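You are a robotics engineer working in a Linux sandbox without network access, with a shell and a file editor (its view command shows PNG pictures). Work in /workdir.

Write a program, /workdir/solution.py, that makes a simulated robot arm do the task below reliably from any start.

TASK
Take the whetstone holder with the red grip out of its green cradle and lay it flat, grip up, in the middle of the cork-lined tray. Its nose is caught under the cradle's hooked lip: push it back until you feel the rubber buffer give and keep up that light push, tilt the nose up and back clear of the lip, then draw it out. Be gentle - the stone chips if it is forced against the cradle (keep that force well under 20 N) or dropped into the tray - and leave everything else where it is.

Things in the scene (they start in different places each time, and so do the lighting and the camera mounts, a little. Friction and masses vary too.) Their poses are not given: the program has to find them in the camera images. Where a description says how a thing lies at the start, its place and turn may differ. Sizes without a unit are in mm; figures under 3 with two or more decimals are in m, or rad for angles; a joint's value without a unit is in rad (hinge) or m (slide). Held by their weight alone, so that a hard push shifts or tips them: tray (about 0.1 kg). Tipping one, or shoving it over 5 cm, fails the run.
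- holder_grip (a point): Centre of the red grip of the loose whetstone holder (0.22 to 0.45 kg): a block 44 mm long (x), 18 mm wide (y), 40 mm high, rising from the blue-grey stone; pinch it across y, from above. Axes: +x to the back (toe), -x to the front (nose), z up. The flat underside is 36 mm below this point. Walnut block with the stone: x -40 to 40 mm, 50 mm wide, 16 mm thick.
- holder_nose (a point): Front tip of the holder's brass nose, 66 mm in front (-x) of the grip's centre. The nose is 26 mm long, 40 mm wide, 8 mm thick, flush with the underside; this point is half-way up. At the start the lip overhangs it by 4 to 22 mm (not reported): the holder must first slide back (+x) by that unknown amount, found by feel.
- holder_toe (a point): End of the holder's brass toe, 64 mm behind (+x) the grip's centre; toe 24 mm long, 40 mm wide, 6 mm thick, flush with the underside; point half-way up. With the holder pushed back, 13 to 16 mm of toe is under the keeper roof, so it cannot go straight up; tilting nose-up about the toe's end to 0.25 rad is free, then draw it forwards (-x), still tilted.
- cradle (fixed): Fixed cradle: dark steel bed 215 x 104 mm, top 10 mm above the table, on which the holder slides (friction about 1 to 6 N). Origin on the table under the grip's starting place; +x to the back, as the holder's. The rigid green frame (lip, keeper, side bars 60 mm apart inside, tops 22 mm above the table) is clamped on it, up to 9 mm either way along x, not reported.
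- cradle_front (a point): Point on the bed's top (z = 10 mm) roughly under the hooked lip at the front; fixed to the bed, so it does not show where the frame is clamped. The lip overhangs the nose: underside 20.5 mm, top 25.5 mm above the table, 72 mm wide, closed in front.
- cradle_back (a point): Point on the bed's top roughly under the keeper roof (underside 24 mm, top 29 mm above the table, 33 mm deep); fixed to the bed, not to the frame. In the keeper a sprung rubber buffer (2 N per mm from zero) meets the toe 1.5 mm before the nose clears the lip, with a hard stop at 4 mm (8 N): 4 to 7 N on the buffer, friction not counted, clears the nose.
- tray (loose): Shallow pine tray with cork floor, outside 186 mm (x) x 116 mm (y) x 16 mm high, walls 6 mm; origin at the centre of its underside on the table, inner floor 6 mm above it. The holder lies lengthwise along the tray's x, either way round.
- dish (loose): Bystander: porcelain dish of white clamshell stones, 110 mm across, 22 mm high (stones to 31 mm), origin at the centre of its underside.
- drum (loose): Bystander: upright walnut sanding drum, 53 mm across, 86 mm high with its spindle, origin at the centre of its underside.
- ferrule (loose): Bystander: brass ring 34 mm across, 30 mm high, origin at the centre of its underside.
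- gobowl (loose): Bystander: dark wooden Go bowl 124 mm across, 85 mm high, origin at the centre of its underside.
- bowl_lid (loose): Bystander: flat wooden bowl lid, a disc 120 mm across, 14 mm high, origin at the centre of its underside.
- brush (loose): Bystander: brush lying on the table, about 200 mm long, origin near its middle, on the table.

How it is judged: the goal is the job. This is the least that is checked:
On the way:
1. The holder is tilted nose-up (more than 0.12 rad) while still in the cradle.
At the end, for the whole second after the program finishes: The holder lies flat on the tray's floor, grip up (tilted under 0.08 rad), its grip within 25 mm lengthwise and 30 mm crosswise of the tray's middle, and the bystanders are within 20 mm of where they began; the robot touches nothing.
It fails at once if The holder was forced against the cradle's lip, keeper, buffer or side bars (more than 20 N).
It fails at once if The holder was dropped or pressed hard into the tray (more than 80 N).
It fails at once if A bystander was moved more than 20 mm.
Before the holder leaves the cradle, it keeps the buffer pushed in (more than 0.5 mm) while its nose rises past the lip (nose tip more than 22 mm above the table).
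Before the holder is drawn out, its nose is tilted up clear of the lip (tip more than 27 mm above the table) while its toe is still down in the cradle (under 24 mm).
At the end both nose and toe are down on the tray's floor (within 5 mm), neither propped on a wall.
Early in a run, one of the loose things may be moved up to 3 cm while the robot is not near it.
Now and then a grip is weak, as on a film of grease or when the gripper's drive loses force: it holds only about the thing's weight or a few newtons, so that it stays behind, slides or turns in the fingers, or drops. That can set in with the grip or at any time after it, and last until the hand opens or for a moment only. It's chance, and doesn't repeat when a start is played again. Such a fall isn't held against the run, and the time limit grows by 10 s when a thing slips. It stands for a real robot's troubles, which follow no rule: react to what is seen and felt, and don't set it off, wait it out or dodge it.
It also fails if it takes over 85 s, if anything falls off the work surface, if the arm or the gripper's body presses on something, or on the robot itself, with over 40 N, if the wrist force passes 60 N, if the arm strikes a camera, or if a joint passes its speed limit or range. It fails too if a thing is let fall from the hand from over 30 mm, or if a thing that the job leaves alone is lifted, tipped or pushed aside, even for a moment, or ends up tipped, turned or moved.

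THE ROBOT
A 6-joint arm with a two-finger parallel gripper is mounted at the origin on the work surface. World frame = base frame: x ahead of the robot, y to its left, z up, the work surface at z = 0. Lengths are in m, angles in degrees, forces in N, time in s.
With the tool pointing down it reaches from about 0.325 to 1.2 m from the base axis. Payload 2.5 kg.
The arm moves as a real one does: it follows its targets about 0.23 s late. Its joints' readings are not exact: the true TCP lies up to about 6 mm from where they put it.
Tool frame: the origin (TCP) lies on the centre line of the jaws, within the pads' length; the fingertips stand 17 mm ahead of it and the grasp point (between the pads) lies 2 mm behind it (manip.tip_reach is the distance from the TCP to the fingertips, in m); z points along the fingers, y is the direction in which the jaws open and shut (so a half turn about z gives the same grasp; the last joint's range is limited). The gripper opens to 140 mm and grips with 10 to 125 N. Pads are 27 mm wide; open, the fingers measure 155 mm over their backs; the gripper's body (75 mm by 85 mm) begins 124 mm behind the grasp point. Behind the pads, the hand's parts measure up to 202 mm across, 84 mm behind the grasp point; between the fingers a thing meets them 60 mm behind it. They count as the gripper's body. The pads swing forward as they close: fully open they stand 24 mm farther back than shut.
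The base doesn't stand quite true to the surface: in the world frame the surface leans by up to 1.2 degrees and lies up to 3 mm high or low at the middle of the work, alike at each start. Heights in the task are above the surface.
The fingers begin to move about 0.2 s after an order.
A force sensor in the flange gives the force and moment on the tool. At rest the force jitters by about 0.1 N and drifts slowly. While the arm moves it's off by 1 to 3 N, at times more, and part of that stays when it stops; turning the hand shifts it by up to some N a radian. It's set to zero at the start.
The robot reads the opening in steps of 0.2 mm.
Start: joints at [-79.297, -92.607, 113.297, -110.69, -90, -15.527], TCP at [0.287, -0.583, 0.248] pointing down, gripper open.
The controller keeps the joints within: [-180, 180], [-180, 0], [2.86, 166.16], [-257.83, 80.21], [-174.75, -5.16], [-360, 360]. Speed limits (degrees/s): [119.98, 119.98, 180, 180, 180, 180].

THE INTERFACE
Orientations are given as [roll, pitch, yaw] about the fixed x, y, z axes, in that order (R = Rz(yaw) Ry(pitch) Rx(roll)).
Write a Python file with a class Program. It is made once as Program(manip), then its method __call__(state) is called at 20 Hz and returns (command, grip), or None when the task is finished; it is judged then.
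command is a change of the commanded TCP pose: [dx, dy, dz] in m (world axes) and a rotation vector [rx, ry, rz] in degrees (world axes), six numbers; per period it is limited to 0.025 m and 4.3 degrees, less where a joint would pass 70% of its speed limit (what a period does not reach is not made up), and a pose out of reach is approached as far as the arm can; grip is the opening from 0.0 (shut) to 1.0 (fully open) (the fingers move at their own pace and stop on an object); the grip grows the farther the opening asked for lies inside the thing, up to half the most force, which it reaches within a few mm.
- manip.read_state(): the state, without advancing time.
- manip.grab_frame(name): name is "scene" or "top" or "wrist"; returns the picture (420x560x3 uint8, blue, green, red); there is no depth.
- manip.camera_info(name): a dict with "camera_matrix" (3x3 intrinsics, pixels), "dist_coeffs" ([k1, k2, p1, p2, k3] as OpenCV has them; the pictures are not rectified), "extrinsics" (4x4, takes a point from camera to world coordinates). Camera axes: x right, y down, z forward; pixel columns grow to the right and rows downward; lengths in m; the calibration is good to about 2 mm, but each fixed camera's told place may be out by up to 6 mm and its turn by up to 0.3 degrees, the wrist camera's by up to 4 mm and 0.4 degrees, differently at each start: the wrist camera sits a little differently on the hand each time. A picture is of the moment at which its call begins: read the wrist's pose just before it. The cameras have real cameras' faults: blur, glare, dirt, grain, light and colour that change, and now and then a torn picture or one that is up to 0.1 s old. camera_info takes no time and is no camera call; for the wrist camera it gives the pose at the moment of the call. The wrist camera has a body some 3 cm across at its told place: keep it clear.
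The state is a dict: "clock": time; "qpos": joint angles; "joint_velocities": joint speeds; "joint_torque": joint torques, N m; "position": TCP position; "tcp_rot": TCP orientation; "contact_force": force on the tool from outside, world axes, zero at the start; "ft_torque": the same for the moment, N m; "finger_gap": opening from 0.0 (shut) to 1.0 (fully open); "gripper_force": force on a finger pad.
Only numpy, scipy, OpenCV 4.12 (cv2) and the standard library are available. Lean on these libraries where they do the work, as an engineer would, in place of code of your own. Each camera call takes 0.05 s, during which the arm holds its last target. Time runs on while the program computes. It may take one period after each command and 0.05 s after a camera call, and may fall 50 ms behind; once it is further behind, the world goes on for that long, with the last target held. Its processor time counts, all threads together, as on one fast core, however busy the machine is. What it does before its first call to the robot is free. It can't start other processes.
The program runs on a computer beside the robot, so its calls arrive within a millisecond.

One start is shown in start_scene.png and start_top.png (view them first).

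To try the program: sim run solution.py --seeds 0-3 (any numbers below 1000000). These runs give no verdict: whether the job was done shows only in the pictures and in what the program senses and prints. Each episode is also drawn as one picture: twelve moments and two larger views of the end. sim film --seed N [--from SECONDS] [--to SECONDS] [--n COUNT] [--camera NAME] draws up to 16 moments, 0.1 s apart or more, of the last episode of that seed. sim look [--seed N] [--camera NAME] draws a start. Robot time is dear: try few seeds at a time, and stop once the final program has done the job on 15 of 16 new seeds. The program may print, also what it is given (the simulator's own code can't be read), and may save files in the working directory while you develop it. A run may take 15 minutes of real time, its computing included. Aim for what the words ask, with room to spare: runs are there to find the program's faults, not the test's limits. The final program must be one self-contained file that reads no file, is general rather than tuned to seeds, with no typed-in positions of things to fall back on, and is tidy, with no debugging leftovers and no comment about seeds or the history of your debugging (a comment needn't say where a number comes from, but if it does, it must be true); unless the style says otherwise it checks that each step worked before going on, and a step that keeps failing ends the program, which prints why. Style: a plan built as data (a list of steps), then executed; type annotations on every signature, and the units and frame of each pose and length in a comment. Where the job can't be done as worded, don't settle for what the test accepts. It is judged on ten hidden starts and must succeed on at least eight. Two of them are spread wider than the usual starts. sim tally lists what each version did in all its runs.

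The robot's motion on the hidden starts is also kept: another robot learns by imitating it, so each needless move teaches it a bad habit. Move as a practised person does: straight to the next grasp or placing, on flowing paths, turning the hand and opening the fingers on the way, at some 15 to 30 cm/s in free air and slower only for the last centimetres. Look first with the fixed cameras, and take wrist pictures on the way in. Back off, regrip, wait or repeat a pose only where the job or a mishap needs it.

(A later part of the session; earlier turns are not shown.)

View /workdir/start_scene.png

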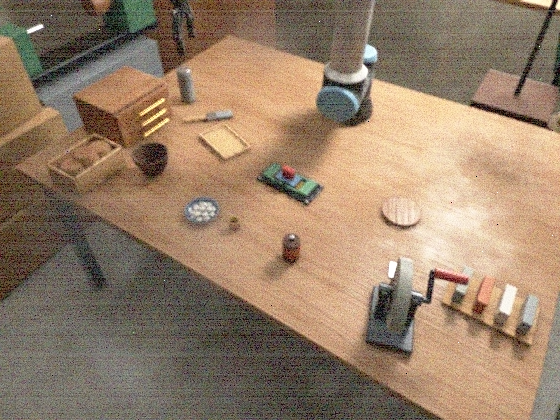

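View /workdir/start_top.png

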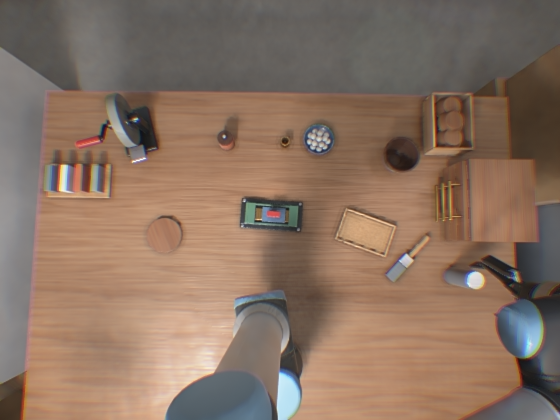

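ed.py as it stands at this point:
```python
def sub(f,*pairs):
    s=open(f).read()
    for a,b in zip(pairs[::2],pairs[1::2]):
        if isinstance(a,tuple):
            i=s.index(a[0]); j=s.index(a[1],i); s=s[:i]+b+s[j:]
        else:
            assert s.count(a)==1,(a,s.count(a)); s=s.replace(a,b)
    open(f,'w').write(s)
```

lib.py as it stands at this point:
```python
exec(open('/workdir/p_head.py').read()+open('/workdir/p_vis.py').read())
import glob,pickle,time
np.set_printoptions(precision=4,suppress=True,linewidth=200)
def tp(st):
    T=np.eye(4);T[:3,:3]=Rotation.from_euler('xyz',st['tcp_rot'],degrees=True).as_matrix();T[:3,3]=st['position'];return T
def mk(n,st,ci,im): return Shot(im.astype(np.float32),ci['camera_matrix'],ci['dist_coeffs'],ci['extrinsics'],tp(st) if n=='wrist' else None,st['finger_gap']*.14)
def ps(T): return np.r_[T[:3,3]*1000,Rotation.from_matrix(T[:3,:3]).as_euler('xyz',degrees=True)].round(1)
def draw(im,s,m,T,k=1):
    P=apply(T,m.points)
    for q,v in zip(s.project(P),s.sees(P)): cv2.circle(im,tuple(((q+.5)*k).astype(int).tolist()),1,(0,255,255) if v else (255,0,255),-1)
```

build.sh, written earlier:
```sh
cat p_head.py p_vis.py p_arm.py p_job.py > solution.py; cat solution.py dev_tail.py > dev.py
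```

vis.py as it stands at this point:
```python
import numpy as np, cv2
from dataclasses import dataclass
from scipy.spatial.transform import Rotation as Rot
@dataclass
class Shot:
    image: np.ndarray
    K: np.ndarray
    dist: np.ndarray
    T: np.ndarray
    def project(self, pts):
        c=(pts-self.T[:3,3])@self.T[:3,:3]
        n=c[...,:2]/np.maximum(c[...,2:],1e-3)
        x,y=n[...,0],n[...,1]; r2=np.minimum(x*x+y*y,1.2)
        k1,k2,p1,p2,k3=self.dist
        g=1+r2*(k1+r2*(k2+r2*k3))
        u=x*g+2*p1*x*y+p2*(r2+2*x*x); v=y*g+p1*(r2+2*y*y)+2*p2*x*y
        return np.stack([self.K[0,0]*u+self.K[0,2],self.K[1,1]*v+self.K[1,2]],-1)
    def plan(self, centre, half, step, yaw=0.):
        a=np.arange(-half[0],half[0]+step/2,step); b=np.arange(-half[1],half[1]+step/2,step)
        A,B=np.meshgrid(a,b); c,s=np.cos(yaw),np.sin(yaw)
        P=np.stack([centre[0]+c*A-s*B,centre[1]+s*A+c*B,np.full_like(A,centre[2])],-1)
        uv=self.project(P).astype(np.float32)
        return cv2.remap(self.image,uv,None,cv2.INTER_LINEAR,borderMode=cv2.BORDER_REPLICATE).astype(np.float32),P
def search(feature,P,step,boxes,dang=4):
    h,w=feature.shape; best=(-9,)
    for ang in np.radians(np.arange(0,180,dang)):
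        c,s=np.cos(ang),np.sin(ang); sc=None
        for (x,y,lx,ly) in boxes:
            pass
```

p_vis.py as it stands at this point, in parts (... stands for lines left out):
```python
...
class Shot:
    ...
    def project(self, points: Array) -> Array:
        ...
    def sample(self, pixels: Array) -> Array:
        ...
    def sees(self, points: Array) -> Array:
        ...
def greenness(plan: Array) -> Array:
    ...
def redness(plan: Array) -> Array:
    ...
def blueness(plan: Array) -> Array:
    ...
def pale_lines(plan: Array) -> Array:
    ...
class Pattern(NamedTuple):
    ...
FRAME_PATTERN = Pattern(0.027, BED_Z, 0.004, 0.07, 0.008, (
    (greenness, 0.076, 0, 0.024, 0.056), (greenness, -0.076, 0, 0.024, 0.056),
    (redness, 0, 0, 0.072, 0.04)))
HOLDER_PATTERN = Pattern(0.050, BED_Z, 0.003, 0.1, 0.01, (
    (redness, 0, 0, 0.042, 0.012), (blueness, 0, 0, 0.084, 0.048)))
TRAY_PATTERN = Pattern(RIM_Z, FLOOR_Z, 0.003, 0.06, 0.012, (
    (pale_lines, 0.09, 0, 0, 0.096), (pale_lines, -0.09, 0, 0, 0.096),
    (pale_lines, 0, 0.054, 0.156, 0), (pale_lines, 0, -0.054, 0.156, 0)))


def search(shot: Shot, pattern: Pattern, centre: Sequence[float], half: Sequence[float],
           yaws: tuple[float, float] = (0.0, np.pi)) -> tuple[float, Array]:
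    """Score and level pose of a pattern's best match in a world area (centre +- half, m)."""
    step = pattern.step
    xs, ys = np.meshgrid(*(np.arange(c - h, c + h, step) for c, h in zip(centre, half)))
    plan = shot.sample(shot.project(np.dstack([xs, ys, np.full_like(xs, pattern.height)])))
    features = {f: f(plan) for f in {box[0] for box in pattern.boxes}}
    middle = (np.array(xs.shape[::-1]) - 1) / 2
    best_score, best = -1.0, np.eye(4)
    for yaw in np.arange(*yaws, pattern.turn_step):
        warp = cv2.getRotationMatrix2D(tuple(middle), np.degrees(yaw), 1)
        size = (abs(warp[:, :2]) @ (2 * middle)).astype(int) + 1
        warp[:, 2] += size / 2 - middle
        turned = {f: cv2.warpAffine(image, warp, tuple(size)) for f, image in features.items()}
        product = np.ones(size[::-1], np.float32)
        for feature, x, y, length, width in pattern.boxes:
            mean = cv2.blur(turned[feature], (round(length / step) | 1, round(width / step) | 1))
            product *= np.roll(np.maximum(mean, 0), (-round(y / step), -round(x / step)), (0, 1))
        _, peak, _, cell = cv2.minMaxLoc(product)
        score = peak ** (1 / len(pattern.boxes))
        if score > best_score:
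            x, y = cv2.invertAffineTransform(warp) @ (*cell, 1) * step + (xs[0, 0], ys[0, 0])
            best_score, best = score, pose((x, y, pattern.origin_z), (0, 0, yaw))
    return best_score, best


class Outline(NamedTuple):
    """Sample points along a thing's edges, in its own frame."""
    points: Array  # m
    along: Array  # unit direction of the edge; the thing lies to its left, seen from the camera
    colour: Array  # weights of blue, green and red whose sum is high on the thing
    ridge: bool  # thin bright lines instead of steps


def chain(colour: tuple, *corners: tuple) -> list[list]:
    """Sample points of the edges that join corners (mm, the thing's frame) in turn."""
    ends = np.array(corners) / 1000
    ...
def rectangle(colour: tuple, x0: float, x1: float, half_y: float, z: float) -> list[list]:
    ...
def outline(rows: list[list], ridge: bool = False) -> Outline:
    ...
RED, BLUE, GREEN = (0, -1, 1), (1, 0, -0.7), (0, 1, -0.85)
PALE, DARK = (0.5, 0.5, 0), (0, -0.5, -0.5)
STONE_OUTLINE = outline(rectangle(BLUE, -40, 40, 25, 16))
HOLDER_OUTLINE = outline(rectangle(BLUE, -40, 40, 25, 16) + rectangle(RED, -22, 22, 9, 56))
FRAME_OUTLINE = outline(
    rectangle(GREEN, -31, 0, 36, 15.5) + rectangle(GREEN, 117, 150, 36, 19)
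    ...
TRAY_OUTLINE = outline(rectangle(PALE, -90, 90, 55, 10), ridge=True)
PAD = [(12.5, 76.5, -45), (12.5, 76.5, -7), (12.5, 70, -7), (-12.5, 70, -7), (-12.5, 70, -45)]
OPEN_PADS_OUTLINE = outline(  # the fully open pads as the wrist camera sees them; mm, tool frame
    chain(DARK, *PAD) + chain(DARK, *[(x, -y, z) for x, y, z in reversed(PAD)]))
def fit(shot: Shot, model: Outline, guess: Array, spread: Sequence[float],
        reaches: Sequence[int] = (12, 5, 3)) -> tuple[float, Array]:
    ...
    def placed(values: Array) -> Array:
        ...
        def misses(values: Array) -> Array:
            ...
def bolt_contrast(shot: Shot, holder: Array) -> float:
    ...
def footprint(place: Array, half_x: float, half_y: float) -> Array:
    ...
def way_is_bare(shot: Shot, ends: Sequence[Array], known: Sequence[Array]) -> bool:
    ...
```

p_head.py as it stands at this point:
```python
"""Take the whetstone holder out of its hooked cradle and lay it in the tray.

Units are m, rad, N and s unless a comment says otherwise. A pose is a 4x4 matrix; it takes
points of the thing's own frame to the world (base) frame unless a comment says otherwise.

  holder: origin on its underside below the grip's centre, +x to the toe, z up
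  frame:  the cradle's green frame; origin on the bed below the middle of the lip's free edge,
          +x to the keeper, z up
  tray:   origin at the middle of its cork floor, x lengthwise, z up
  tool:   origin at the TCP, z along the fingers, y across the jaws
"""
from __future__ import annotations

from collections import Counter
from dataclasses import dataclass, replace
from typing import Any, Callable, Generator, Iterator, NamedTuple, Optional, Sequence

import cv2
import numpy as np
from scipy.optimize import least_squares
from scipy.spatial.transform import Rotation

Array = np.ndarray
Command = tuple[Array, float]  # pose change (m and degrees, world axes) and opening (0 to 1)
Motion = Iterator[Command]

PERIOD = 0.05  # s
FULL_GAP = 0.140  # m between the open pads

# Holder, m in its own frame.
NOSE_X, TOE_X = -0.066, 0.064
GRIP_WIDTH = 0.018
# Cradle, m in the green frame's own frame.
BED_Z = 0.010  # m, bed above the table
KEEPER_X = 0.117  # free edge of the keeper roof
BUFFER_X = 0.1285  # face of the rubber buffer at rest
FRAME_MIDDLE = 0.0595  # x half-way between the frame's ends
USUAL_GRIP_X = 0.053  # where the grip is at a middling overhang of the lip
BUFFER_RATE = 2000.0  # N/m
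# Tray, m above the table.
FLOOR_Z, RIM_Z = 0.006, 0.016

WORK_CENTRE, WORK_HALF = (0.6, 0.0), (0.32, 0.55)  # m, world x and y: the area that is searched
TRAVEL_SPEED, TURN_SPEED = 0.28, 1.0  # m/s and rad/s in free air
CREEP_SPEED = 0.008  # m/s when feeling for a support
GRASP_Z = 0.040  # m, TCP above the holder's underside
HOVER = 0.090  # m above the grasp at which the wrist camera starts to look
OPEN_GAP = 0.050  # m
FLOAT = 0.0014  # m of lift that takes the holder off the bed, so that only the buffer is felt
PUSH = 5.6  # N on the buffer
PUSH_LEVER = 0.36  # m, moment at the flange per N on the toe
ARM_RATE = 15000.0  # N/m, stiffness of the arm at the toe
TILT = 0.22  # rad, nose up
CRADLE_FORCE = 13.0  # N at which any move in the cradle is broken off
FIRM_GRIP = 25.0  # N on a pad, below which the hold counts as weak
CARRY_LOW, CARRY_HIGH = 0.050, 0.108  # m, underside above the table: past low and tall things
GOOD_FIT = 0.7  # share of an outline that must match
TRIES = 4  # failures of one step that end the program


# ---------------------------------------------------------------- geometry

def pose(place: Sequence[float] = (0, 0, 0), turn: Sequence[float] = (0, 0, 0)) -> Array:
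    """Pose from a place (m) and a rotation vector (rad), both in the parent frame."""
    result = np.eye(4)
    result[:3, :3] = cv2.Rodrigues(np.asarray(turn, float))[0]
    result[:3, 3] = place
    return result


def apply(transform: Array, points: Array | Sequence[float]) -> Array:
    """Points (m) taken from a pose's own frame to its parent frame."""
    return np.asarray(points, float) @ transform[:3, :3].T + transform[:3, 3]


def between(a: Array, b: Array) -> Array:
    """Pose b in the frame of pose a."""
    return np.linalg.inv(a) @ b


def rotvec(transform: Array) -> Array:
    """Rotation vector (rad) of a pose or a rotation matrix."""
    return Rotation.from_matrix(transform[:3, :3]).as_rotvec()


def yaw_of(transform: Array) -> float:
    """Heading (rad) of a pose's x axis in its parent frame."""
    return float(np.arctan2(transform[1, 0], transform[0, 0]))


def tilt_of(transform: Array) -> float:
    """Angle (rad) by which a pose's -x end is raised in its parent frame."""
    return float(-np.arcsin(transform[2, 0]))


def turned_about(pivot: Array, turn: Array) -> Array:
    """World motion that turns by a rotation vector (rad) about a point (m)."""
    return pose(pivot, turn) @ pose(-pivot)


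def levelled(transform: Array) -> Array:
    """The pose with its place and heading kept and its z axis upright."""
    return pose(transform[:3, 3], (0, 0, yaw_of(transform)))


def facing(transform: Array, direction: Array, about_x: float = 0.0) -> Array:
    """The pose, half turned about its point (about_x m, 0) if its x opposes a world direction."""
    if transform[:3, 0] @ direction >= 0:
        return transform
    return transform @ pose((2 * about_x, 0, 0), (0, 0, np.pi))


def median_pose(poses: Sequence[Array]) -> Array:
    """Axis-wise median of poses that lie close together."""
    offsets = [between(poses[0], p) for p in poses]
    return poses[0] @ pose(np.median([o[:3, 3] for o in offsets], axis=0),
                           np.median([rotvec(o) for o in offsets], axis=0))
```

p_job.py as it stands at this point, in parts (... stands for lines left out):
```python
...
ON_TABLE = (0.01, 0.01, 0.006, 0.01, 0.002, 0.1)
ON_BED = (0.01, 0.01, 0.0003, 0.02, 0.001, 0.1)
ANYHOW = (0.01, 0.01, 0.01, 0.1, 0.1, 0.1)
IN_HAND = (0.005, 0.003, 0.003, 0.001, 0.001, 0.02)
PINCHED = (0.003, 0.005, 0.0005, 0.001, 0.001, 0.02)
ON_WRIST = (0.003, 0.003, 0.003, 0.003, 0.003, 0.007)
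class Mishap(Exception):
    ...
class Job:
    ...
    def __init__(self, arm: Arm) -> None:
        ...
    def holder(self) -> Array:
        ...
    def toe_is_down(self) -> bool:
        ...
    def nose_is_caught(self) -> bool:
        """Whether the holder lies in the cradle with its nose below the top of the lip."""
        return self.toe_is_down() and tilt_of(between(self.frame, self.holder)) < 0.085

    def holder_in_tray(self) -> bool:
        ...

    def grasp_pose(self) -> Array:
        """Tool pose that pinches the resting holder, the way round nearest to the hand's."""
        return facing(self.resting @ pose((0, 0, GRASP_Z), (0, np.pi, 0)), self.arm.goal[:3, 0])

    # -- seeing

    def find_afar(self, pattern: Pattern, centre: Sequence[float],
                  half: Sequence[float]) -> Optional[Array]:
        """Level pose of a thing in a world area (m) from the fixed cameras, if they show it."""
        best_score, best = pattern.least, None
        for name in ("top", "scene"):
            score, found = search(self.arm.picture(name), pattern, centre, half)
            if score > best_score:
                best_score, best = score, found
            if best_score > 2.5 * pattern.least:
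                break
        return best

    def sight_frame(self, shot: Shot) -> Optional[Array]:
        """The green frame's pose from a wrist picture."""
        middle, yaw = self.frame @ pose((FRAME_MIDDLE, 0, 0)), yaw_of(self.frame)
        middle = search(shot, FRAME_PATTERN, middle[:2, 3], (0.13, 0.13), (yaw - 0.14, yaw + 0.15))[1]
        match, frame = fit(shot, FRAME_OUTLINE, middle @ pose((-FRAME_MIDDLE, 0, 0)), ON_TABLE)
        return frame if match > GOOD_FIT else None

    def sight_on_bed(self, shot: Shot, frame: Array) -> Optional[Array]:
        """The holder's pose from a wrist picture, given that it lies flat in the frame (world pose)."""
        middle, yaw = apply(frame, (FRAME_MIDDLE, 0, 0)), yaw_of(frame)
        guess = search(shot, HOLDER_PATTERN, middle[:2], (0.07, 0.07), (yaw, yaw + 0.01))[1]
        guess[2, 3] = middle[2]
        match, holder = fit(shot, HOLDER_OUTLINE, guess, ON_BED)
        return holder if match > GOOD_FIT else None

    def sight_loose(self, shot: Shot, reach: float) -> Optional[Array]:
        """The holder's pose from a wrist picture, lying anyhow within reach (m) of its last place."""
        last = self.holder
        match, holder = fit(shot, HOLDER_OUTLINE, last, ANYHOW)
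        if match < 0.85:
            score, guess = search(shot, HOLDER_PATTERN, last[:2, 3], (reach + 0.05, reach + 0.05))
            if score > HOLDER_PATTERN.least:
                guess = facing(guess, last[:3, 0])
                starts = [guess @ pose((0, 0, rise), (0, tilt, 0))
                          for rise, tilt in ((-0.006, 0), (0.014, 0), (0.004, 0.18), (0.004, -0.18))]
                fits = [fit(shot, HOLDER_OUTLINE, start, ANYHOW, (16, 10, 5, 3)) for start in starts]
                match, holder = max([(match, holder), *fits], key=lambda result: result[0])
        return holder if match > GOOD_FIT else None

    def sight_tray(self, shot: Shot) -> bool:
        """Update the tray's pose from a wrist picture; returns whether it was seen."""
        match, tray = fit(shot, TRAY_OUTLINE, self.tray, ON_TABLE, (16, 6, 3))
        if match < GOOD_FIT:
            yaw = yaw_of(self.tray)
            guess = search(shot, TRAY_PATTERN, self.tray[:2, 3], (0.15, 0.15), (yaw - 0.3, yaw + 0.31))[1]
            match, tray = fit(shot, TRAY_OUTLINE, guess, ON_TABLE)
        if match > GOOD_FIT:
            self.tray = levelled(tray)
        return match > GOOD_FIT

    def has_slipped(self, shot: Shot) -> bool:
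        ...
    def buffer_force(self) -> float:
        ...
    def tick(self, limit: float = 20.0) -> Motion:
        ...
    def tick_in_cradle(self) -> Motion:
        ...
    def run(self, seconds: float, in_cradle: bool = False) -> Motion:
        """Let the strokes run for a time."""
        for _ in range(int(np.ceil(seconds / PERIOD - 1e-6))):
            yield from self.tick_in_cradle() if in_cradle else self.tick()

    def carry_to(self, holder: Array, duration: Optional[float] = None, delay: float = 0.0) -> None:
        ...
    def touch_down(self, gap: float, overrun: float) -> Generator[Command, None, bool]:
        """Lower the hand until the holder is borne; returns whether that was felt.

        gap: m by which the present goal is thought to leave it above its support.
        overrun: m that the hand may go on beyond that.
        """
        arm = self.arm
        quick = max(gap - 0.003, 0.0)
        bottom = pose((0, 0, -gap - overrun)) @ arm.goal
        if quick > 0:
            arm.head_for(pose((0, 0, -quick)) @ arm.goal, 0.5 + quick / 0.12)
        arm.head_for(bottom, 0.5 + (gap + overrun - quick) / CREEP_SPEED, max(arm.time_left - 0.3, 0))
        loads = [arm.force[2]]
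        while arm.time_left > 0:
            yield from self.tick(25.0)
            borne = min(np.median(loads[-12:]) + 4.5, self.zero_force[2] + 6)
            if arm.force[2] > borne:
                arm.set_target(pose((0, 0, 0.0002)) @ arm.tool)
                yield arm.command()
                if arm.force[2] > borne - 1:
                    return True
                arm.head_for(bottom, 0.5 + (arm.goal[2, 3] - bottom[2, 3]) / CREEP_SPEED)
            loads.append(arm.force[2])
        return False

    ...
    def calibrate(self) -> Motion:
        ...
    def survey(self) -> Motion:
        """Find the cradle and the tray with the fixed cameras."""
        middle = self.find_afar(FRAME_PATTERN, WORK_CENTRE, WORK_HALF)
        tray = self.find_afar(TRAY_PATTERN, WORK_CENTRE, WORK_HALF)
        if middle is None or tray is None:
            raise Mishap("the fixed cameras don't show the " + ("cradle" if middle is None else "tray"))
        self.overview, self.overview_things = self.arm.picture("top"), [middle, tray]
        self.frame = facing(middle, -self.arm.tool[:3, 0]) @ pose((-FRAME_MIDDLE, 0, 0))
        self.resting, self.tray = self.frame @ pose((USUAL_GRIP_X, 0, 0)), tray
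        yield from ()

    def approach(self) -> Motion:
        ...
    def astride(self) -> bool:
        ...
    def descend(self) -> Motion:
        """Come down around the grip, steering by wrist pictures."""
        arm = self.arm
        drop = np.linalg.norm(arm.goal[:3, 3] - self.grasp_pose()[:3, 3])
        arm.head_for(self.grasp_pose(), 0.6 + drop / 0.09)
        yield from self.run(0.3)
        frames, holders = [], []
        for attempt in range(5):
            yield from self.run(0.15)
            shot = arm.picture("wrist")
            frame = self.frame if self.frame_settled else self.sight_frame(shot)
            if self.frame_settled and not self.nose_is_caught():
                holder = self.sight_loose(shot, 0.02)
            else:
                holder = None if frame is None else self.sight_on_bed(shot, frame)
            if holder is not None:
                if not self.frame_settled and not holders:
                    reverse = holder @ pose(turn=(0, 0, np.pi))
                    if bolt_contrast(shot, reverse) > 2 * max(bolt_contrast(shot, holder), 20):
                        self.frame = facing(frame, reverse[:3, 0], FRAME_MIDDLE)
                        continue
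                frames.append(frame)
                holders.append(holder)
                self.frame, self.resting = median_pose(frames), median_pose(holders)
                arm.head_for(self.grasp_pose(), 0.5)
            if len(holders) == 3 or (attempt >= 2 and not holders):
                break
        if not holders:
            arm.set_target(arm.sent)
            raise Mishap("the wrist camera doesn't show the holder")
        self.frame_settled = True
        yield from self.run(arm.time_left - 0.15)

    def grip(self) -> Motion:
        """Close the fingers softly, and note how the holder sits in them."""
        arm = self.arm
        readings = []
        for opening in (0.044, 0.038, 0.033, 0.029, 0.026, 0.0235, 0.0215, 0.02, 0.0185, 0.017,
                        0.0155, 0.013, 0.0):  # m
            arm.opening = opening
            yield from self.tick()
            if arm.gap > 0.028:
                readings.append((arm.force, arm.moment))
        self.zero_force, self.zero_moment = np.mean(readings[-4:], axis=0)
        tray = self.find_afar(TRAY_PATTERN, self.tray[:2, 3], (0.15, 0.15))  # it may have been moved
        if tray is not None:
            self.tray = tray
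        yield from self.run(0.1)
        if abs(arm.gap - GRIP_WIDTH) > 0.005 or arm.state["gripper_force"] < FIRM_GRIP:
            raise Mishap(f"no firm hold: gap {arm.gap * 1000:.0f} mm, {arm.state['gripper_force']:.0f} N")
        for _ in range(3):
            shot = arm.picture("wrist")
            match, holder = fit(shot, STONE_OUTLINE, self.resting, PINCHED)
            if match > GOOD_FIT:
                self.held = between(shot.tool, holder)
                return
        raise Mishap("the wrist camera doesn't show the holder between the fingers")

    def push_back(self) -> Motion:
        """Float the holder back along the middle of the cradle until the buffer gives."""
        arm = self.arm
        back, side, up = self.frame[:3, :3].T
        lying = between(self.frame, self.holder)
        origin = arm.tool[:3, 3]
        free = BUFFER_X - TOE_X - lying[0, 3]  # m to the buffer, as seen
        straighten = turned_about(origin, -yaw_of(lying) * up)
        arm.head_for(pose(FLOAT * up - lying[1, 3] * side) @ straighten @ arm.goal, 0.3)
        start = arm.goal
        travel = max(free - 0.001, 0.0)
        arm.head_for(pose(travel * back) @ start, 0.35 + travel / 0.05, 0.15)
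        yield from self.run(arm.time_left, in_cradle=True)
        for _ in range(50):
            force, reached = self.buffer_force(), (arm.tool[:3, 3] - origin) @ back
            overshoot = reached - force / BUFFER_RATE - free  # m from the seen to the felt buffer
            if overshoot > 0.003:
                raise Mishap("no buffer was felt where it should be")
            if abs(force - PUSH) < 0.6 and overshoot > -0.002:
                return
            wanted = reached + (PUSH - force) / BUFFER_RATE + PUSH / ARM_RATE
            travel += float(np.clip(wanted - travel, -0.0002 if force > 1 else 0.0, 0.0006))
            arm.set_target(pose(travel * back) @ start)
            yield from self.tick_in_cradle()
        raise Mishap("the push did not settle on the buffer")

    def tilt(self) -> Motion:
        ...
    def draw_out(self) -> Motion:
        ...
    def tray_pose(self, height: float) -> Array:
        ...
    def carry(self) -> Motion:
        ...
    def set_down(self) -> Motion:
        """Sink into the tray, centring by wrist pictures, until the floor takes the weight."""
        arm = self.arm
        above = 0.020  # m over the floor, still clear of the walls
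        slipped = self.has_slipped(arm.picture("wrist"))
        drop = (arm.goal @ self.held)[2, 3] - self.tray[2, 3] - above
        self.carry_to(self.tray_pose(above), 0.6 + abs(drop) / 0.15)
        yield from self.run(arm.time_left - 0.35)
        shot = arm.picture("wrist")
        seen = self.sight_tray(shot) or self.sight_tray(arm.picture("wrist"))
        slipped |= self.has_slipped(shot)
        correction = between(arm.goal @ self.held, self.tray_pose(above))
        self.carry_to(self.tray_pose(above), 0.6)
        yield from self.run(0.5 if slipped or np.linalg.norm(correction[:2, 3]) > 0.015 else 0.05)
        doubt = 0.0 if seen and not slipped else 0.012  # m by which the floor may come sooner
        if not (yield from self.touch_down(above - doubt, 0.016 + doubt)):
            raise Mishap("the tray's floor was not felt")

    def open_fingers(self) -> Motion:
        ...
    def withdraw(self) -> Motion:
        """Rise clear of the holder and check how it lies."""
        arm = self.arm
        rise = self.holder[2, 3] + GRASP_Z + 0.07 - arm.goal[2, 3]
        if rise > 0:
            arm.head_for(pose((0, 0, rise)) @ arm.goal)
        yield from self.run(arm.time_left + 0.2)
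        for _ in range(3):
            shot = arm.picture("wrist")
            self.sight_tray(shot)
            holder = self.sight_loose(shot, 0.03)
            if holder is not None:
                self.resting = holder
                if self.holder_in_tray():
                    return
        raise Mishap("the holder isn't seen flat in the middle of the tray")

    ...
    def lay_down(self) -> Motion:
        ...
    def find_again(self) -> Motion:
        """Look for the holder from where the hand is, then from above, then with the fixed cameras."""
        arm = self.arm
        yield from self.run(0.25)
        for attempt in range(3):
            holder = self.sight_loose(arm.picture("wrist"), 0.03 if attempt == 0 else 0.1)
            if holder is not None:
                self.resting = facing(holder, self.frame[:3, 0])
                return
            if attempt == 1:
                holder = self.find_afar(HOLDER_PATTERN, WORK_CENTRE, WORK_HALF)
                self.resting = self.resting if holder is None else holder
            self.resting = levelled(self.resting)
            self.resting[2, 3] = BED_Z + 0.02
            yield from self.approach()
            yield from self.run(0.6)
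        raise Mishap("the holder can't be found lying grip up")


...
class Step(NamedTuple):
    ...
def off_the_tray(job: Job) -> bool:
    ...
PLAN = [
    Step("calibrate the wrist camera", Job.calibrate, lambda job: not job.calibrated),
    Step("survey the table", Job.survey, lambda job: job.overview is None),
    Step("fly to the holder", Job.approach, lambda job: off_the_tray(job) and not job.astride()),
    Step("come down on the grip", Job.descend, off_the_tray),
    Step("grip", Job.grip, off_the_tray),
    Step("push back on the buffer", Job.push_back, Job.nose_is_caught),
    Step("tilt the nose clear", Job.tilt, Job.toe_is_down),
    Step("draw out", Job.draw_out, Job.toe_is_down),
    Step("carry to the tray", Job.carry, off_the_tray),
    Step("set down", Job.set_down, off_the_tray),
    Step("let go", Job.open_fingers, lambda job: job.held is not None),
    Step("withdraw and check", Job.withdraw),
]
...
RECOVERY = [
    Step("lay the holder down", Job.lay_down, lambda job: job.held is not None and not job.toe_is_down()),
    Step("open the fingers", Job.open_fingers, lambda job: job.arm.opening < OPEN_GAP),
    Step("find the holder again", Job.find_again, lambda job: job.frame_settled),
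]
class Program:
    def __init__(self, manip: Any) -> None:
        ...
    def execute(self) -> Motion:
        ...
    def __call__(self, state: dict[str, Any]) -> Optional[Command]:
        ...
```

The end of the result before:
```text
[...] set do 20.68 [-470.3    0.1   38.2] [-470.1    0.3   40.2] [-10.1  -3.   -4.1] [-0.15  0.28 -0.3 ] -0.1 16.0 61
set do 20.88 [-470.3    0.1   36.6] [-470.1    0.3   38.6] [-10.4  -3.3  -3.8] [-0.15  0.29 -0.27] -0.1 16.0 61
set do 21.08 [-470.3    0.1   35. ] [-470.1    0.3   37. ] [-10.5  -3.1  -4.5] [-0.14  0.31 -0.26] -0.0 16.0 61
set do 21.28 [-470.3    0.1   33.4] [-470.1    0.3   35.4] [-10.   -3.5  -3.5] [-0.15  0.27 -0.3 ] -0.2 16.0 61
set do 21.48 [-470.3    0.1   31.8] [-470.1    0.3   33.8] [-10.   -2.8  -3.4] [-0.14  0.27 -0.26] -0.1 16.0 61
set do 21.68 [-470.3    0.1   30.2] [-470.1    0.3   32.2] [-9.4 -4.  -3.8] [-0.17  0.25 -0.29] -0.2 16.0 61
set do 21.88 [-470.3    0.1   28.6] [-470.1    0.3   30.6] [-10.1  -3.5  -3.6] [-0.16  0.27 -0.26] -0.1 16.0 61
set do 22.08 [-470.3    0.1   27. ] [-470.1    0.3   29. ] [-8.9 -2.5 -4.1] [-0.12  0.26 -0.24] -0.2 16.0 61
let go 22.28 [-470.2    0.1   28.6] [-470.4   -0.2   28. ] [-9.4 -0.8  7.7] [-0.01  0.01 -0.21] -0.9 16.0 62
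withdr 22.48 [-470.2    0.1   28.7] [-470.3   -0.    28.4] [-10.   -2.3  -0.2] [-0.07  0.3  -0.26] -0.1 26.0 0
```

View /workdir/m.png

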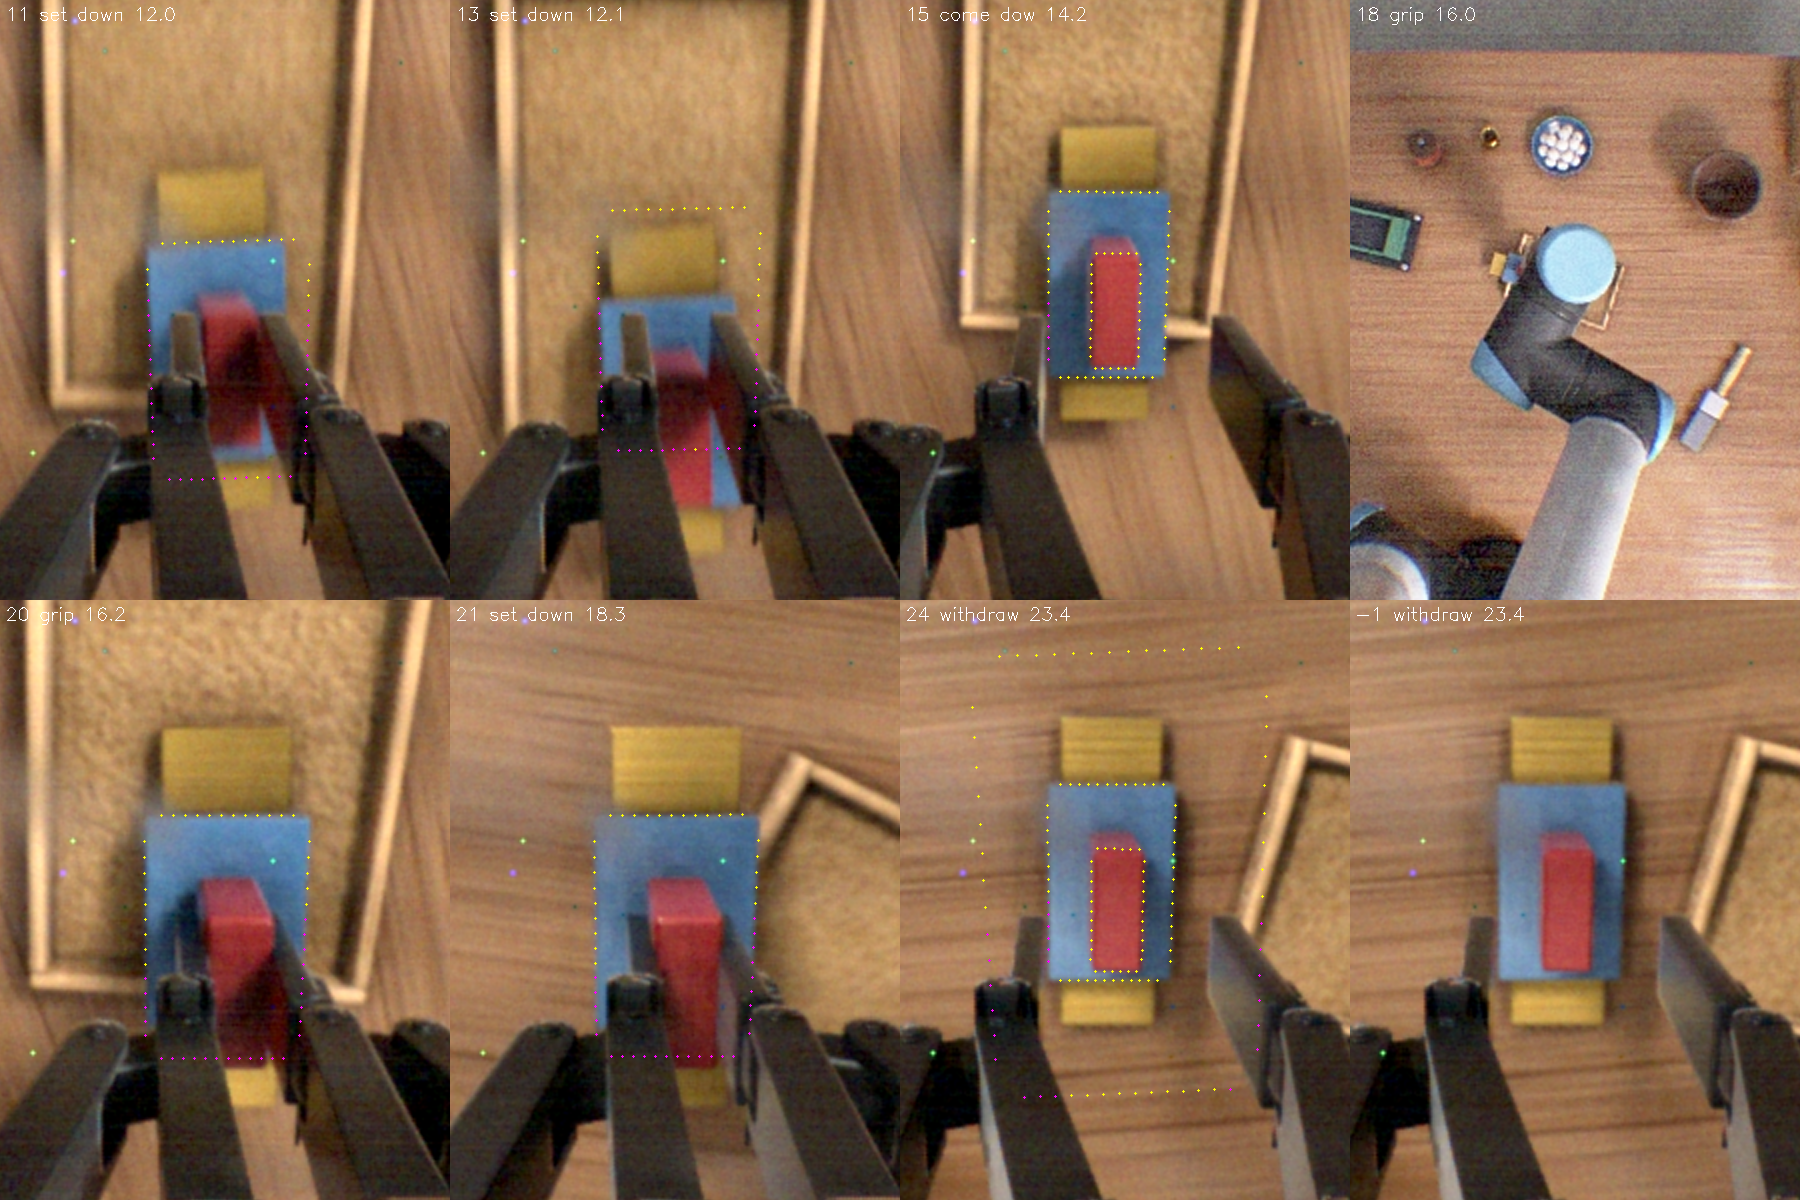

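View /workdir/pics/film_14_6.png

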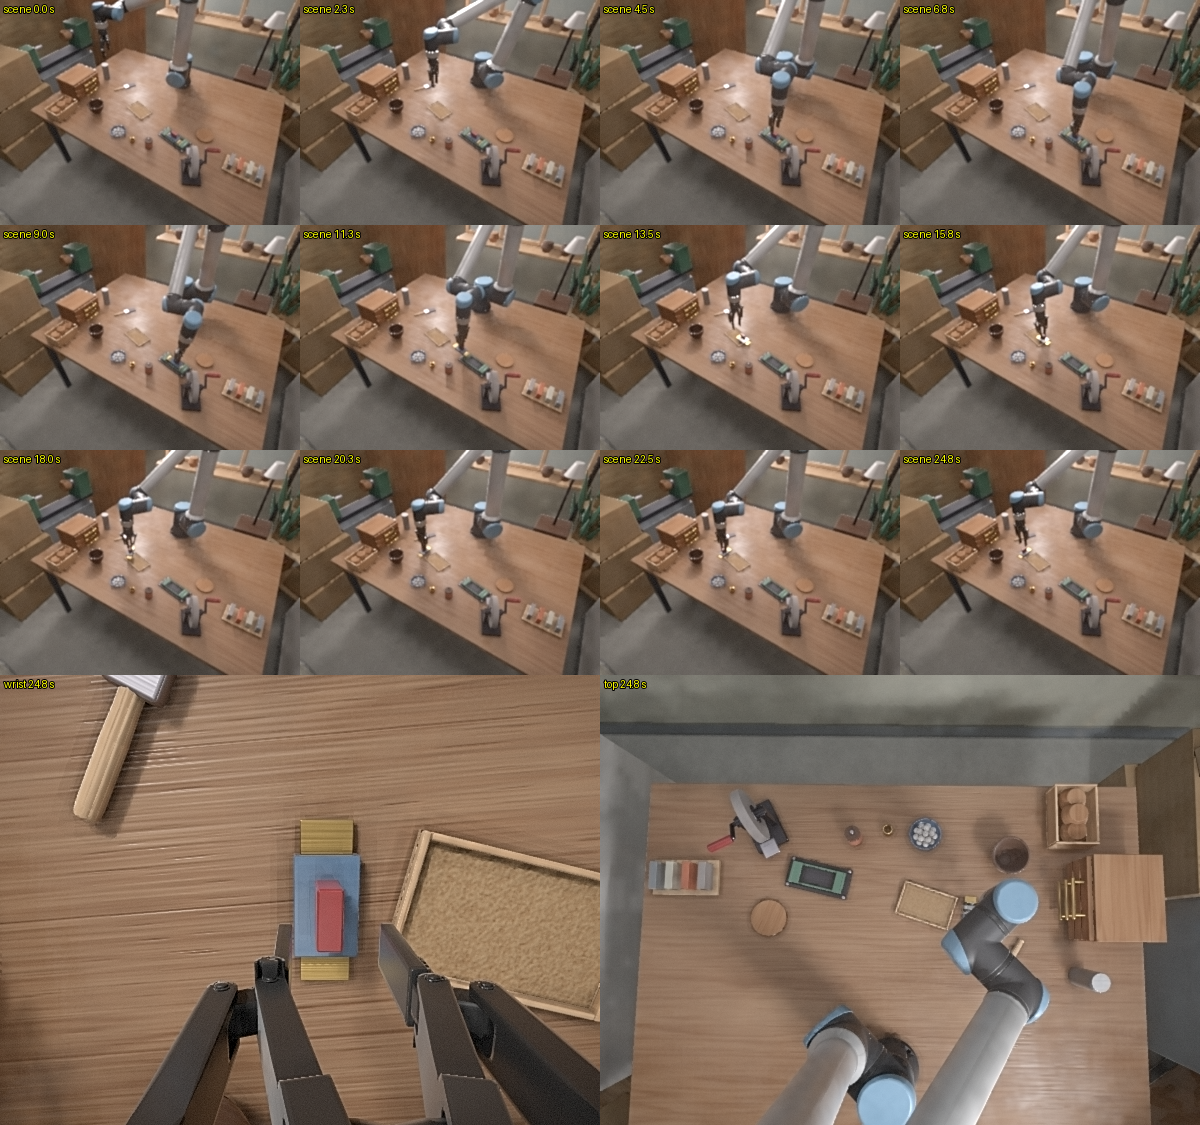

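```bash
cd /workdir; python3 - <<'E'
from ed import sub
sub('p_vis.py',
("def search(","class Outline"),'''def search(shot: Shot, pattern: Pattern, centre: Sequence[float], half: Sequence[float],
           yaw: float = 0.0, half_turn: float = np.pi / 2) -> tuple[float, Array]:
    """Score and level world pose of a pattern's best match.

    Its middle is sought within centre +- half (m, world x and y), its heading within yaw +- half_turn.
    """
    step = pattern.step
    margin = max(np.hypot(abs(x) + length / 2, abs(y) + width / 2) for _, x, y, length, width in pattern.boxes)
    xs, ys = np.meshgrid(*(np.arange(c - h - margin, c + h + margin, step) for c, h in zip(centre, half)))
    plan = shot.sample(shot.project(np.dstack([xs, ys, np.full_like(xs, pattern.height)])))
    allowed = ((abs(xs - centre[0]) <= half[0]) & (abs(ys - centre[1]) <= half[1])).astype(np.float32)
    features = {f: f(plan) for f in {box[0] for box in pattern.boxes}}
    middle = (np.array(xs.shape[::-1]) - 1) / 2
    best_score, best = -1.0, np.eye(4)
    for turn in np.linspace(yaw - half_turn, yaw + half_turn, int(2 * half_turn / pattern.turn_step) + 1):
        warp = cv2.getRotationMatrix2D(tuple(middle), np.degrees(turn), 1)
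        size = (abs(warp[:, :2]) @ (2 * middle)).astype(int) + 1
        warp[:, 2] += size / 2 - middle
        turned = {f: cv2.warpAffine(image, warp, tuple(size)) for f, image in features.items()}
        product = cv2.warpAffine(allowed, warp, tuple(size), flags=cv2.INTER_NEAREST)
        for feature, x, y, length, width in pattern.boxes:
            mean = cv2.blur(turned[feature], (round(length / step) | 1, round(width / step) | 1))
            product *= np.roll(np.maximum(mean, 0), (-round(y / step), -round(x / step)), (0, 1))
        _, peak, _, cell = cv2.minMaxLoc(product)
        score = peak ** (1 / len(pattern.boxes))
        if score > best_score:
            x, y = cv2.invertAffineTransform(warp) @ (*cell, 1) * step + (xs[0, 0], ys[0, 0])
            best_score, best = score, pose((x, y, pattern.origin_z), (0, 0, turn))
    return best_score, best


''')
sub('p_head.py',"(0.6, 0.0), (0.32, 0.55)","(0.58, 0.0), (0.26, 0.48)")
sub('p_job.py',
("    def find_afar","    def sight_frame"),'''    def find_afar(self, pattern: Pattern, centre: Sequence[float] = WORK_CENTRE,
                  half: Sequence[float] = WORK_HALF, yaw: float = 0.0,
                  half_turn: float = np.pi / 2) -> Optional[Array]:
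        """Level pose of a thing from the fixed cameras, if they show it; ranges as for search."""
        best_score, best = pattern.least, None
        for name in ("top", "scene"):
            score, found = search(self.arm.picture(name), pattern, centre, half, yaw, half_turn)
            if score > best_score:
                best_score, best = score, found
            if best_score > 2 * pattern.least:
                break
        return best

''',
'''        middle, yaw = self.frame @ pose((FRAME_MIDDLE, 0, 0)), yaw_of(self.frame)
        middle = search(shot, FRAME_PATTERN, middle[:2, 3], (0.13, 0.13), (yaw - 0.14, yaw + 0.15))[1]
''','''        expected = apply(self.frame, (FRAME_MIDDLE, 0, 0))
        middle = search(shot, FRAME_PATTERN, expected[:2], (0.035, 0.035), yaw_of(self.frame), 0.15)[1]
''',
"middle[:2], (0.07, 0.07), (yaw, yaw + 0.01))","middle[:2], (0.025, 0.025), yaw, 0.0)",
"(reach + 0.05, reach + 0.05)","(reach, reach)",
'''            yaw = yaw_of(self.tray)
            guess = search(shot, TRAY_PATTERN, self.tray[:2, 3], (0.15, 0.15), (yaw - 0.3, yaw + 0.31))[1]
''','''            guess = search(shot, TRAY_PATTERN, self.tray[:2, 3], (0.08, 0.08))[1]
''',
"self.find_afar(FRAME_PATTERN, WORK_CENTRE, WORK_HALF)","self.find_afar(FRAME_PATTERN)",
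"self.find_afar(TRAY_PATTERN, WORK_CENTRE, WORK_HALF)","self.find_afar(TRAY_PATTERN)",
"self.find_afar(HOLDER_PATTERN, WORK_CENTRE, WORK_HALF)","self.find_afar(HOLDER_PATTERN)",
'''        tray = self.find_afar(TRAY_PATTERN, self.tray[:2, 3], (0.15, 0.15))  # it may have been moved
        if tray is not None:
            self.tray = tray
''','''        if self.toe_is_down():  # the tray may have been moved since the survey
            tray = self.find_afar(TRAY_PATTERN, self.tray[:2, 3], (0.04, 0.04), yaw_of(self.tray), 0.3)
            self.tray = self.tray if tray is None else tray
''',
"return self.toe_is_down() and tilt_of(between(self.frame, self.holder)) < 0.085","return self.toe_is_down() and apply(between(self.frame, self.holder), (NOSE_X, 0, 0))[2] < 0.010",
("    def tick(","    def run("),'''    def guarded_tick(self, limit: float) -> Motion:
        """One period of motion, watching the force (limit in N) and that the holder stays in hand."""
        arm = self.arm
        yield arm.command()
        if np.linalg.norm(arm.force - self.zero_force) > limit:
            arm.set_target(arm.tool)
            raise Mishap(f"met more than {limit:.0f} N")
        if self.held is not None and arm.gap < GRIP_WIDTH / 2:
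            self.resting, self.held = self.holder, None
            arm.set_target(arm.sent)
            raise Mishap("the holder slipped out of the fingers")

    def tick(self) -> Motion:
        """One period of motion in the open, where the force's zero wanders as the hand moves."""
        yield from self.guarded_tick(BUMP_FORCE)
        self.zero_force += 0.05 * (self.arm.force - self.zero_force)

    def tick_in_cradle(self) -> Motion:
        """One period of motion with the holder in the cradle, where its hold must be firm."""
        yield from self.guarded_tick(CRADLE_FORCE)
        if self.arm.state["gripper_force"] < FIRM_GRIP:
            self.arm.set_target(self.arm.tool)
            raise Mishap("the grip went weak")

''',
"self.tick(25.0)","self.tick()",
"min(np.median(loads[-12:]) + 4.5, self.zero_force[2] + 6)","np.median(loads[-12:]) + 4.5",
"max(free - 0.001, 0.0)","max(free + 0.0005, 0.0)",
'''            self.sight_tray(shot)
            holder = self.sight_loose(shot, 0.03)
            if holder is not None:
                self.resting = holder
                if self.holder_in_tray():''','''            seen = self.sight_tray(shot)
            holder = self.sight_loose(shot, 0.04)
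            if holder is not None:
                self.resting = holder
                if seen and self.holder_in_tray():''',
"0.03 if attempt == 0 else 0.1","0.12",
"self.sight_loose(shot, 0.02)","self.sight_loose(shot, 0.03)")
sub('p_head.py',"FIRM_GRIP =","BUMP_FORCE = 18.0  # N at which any other move is broken off\nFIRM_GRIP =")
E
sh build.sh
for s in $(seq 100 131); do p=$(sim look --seed $s --camera scene | awk '{print $2}'); mv $p looks/scene_$s.png; done
cat > t8.py <<'E'
from lib import *
D=pickle.load(open(sorted(glob.glob('d/p_*'))[0],'rb'))
def two(s,P,r):
    v,T=search(s,P,WORK_CENTRE,WORK_HALF); im=s.image.copy(); q=s.project(footprint(T,*r)).astype(np.int32)
    m=np.zeros(im.shape[:2],np.uint8); cv2.fillConvexPoly(m,q,1); im[m>0]=cv2.blur(im,(61,61))[m>0]
    return f"{v:.3f}/{search(replace(s,image=im),P,WORK_CENTRE,WORK_HALF)[0]:.3f} {ps(T)[:2].round()}"
for k in range(100,148):
    o=[]
    for c in('top','scene'):
        im=cv2.imread(f'looks/{c}_{k}.png') if c=='top' or k<132 else None
        if im is None: continue
        s=mk(c,D['st'],D[c][0],im); o+=[c,two(s,TRAY_PATTERN,(.12,.085)),two(s,FRAME_PATTERN,(.13,.07))]
    print(k,*o)
L=pickle.load(open('d/c_22840102.pkl','rb'))
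T=None
for i,(n,ph,t,d) in enumerate(L['shots']):
    if n!='wrist':
        s=Shot(**dict(d,image=d['image'].astype(np.float32)))
        if T is None: T=search(s,TRAY_PATTERN,WORK_CENTRE,WORK_HALF)[1]
        v,U=search(s,TRAY_PATTERN,T[:2,3],(.04,.04),yaw_of(T),.3); print(i,n,round(v,3),ps(U))
E
python3 t8.py
```

```text
100 top 0.068/0.015 [ 469. -162.] 0.083/0.000 [598. 190.] scene 0.014/0.012 [815.  24.] 0.021/0.000 [636. 174.]
101 top 0.019/0.007 [ 556. -338.] 0.067/0.000 [505. 156.] scene 0.012/0.010 [ 559. -286.] 0.024/0.000 [537. 189.]
102 top 0.074/0.013 [ 657. -194.] 0.067/0.000 [454. 183.] scene 0.044/0.011 [ 666. -210.] 0.016/0.000 [482. 175.]
103 top 0.066/0.009 [ 519. -126.] 0.075/0.000 [671.  12.] scene 0.039/0.009 [ 523. -133.] 0.076/0.000 [669.  -7.]
104 top 0.062/0.006 [ 639. -157.] 0.082/0.000 [572. 132.] scene 0.044/0.009 [ 617. -166.] 0.031/0.000 [559. 122.]
105 top 0.036/0.009 [ 510. -286.] 0.073/0.003 [648.  76.] scene 0.025/0.010 [ 530. -228.] 0.041/0.000 [664. 114.]
106 top 0.053/0.010 [ 529. -284.] 0.072/0.000 [543. 171.] scene 0.017/0.007 [ 510. -273.] 0.071/0.000 [558. 189.]
107 top 0.077/0.011 [ 603. -204.] 0.075/0.000 [514. 243.] scene 0.017/0.008 [ 583. -208.] 0.054/0.000 [502. 241.]
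108 top 0.040/0.008 [ 422. -303.] 0.068/0.000 [482. 230.] scene 0.018/0.007 [ 461. -253.] 0.014/0.000 [534. 258.]
109 top 0.063/0.012 [566. -78.] 0.074/0.000 [612. 265.] scene 0.046/0.008 [564. -63.] 0.050/0.000 [619. 271.]
110 top 0.040/0.007 [ 594. -344.] 0.070/0.000 [627. 236.] scene 0.009/0.006 [768. 383.] 0.012/0.000 [667. 270.]
111 top 0.074/0.012 [ 463. -193.] 0.074/0.000 [579.  96.] scene 0.016/0.016 [675. 334.] 0.046/0.000 [608. 112.]
112 top 0.059/0.011 [ 537. -193.] 0.062/0.000 [505. 157.] scene 0.021/0.009 [ 502. -171.] 0.021/0.000 [496. 183.]
113 top 0.079/0.009 [ 470. -202.] 0.063/0.000 [593. -19.] scene 0.022/0.012 [ 509. -156.] 0.055/0.000 [630.  18.]
114 top 0.050/0.009 [ 431. -265.] 0.067/0.000 [549.  38.] scene 0.028/0.011 [ 438. -237.] 0.046/0.000 [541.  53.]
115 top 0.032/0.012 [ 644. -232.] 0.047/0.000 [499. 137.] scene 0.037/0.009 [ 648. -214.] 0.011/0.000 [507. 133.]
116 top 0.014/0.005 [ 630. -342.] 0.023/0.000 [462.  68.] scene 0.032/0.010 [ 609. -348.] 0.075/0.000 [471.  60.]
117 top 0.053/0.011 [ 528. -246.] 0.086/0.000 [500. 144.] scene 0.026/0.012 [ 560. -212.] 0.037/0.000 [552. 174.]
118 top 0.020/0.008 [ 623. -338.] 0.056/0.000 [568. 273.] scene 0.007/0.004 [807.  79.] 0.014/0.002 [610. 311.]
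119 top 0.036/0.009 [ 502. -260.] 0.072/0.000 [570. 261.] scene 0.008/0.007 [ 495. -202.] 0.017/0.000 [578. 309.]
120 top 0.066/0.015 [ 551. -170.] 0.079/0.000 [558.  70.] scene 0.034/0.007 [ 550. -164.] 0.053/0.000 [558.  78.]
121 top 0.067/0.012 [ 436. -243.] 0.063/0.000 [496. 188.] scene 0.015/0.013 [742. 101.] 0.022/0.000 [557. 207.]
122 top 0.076/0.008 [ 599. -215.] 0.066/0.000 [521. 128.] scene 0.020/0.005 [ 587. -192.] 0.000/0.000 [226. 574.]
123 top 0.063/0.019 [ 593. -176.] 0.081/0.005 [551. 122.] scene 0.037/0.006 [ 620. -179.] 0.031/0.000 [563. 120.]
124 top 0.059/0.010 [ 534. -146.] 0.085/0.000 [640. 210.] scene 0.049/0.007 [ 540. -100.] 0.029/0.000 [632. 241.]
125 top 0.055/0.006 [ 659. -244.] 0.042/0.000 [688.  21.] scene 0.024/0.008 [ 661. -198.] 0.054/0.000 [701.  51.]
126 top 0.033/0.007 [ 540. -217.] 0.066/0.000 [401. 244.] scene 0.014/0.006 [802. 314.] 0.056/0.000 [403. 275.]
127 top 0.068/0.008 [ 444. -140.] 0.045/0.000 [466. 137.] scene 0.041/0.007 [ 503. -125.] 0.046/0.000 [514. 139.]
128 top 0.066/0.010 [ 526. -346.] 0.074/0.000 [538. 194.] scene 0.012/0.011 [ 485. -333.] 0.000/0.000 [226. 574.]
129 top 0.056/0.008 [ 566. -292.] 0.057/0.000 [482.  16.] scene 0.035/0.014 [ 581. -253.] 0.033/0.000 [522.  54.]
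130 top 0.071/0.012 [ 508. -268.] 0.059/0.000 [467.  12.] scene 0.018/0.009 [ 538. -280.] 0.000/0.000 [226. 574.]
131 top 0.070/0.012 [ 515. -289.] 0.081/0.000 [577. 164.] scene 0.046/0.010 [ 536. -272.] 0.058/0.000 [574. 172.]
132 top 0.064/0.009 [ 521. -146.] 0.079/0.000 [398. 220.]
133 top 0.061/0.008 [ 602. -398.] 0.069/0.000 [534. 163.]
134 top 0.054/0.017 [ 583. -319.] 0.087/0.000 [540. 268.]
135 top 0.062/0.010 [ 504. -187.] 0.065/0.000 [624. 250.]
136 top 0.030/0.007 [ 481. -337.] 0.069/0.000 [544. 106.]
137 top 0.067/0.011 [ 544. -363.] 0.076/0.000 [624. 102.]
138 top 0.071/0.012 [ 512. -235.] 0.071/0.000 [456. 234.]
139 top 0.073/0.008 [ 657. -264.] 0.069/0.000 [641.  48.]
140 top 0.060/0.009 [471. -98.] 0.074/0.000 [638.  94.]
141 top 0.045/0.007 [ 622. -160.] 0.077/0.000 [618. 189.]
142 top 0.048/0.011 [ 474. -318.] 0.083/0.000 [536. 122.]
143 top 0.038/0.013 [ 518. -274.] 0.068/0.000 [455. 157.]
144 top 0.065/0.014 [ 486. -182.] 0.062/0.000 [609.  87.]
145 top 0.033/0.006 [ 582. -238.] 0.057/0.000 [490.  63.]
146 top 0.073/0.007 [ 531. -228.] 0.069/0.000 [488. 109.]
147 top 0.063/0.009 [ 430. -209.] 0.077/0.000 [509. 183.]
1 top 0.071 [ 504.9 -117.8    6.     0.     0.    72.7]
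2 top 0.069 [ 504.9 -117.8    6.     0.     0.    72.7]
3 top 0.069 [ 504.9 -117.8    6.     0.     0.    72.7]
7 top 0.074 [ 529.6 -119.2    6.     0.     0.    72.7]
18 top 0.0 [ 555.5 -391.     6.     0.     0.    55.5]
19 scene 0.007 [539.6 -86.9   6.    0.    0.   62.4]
```

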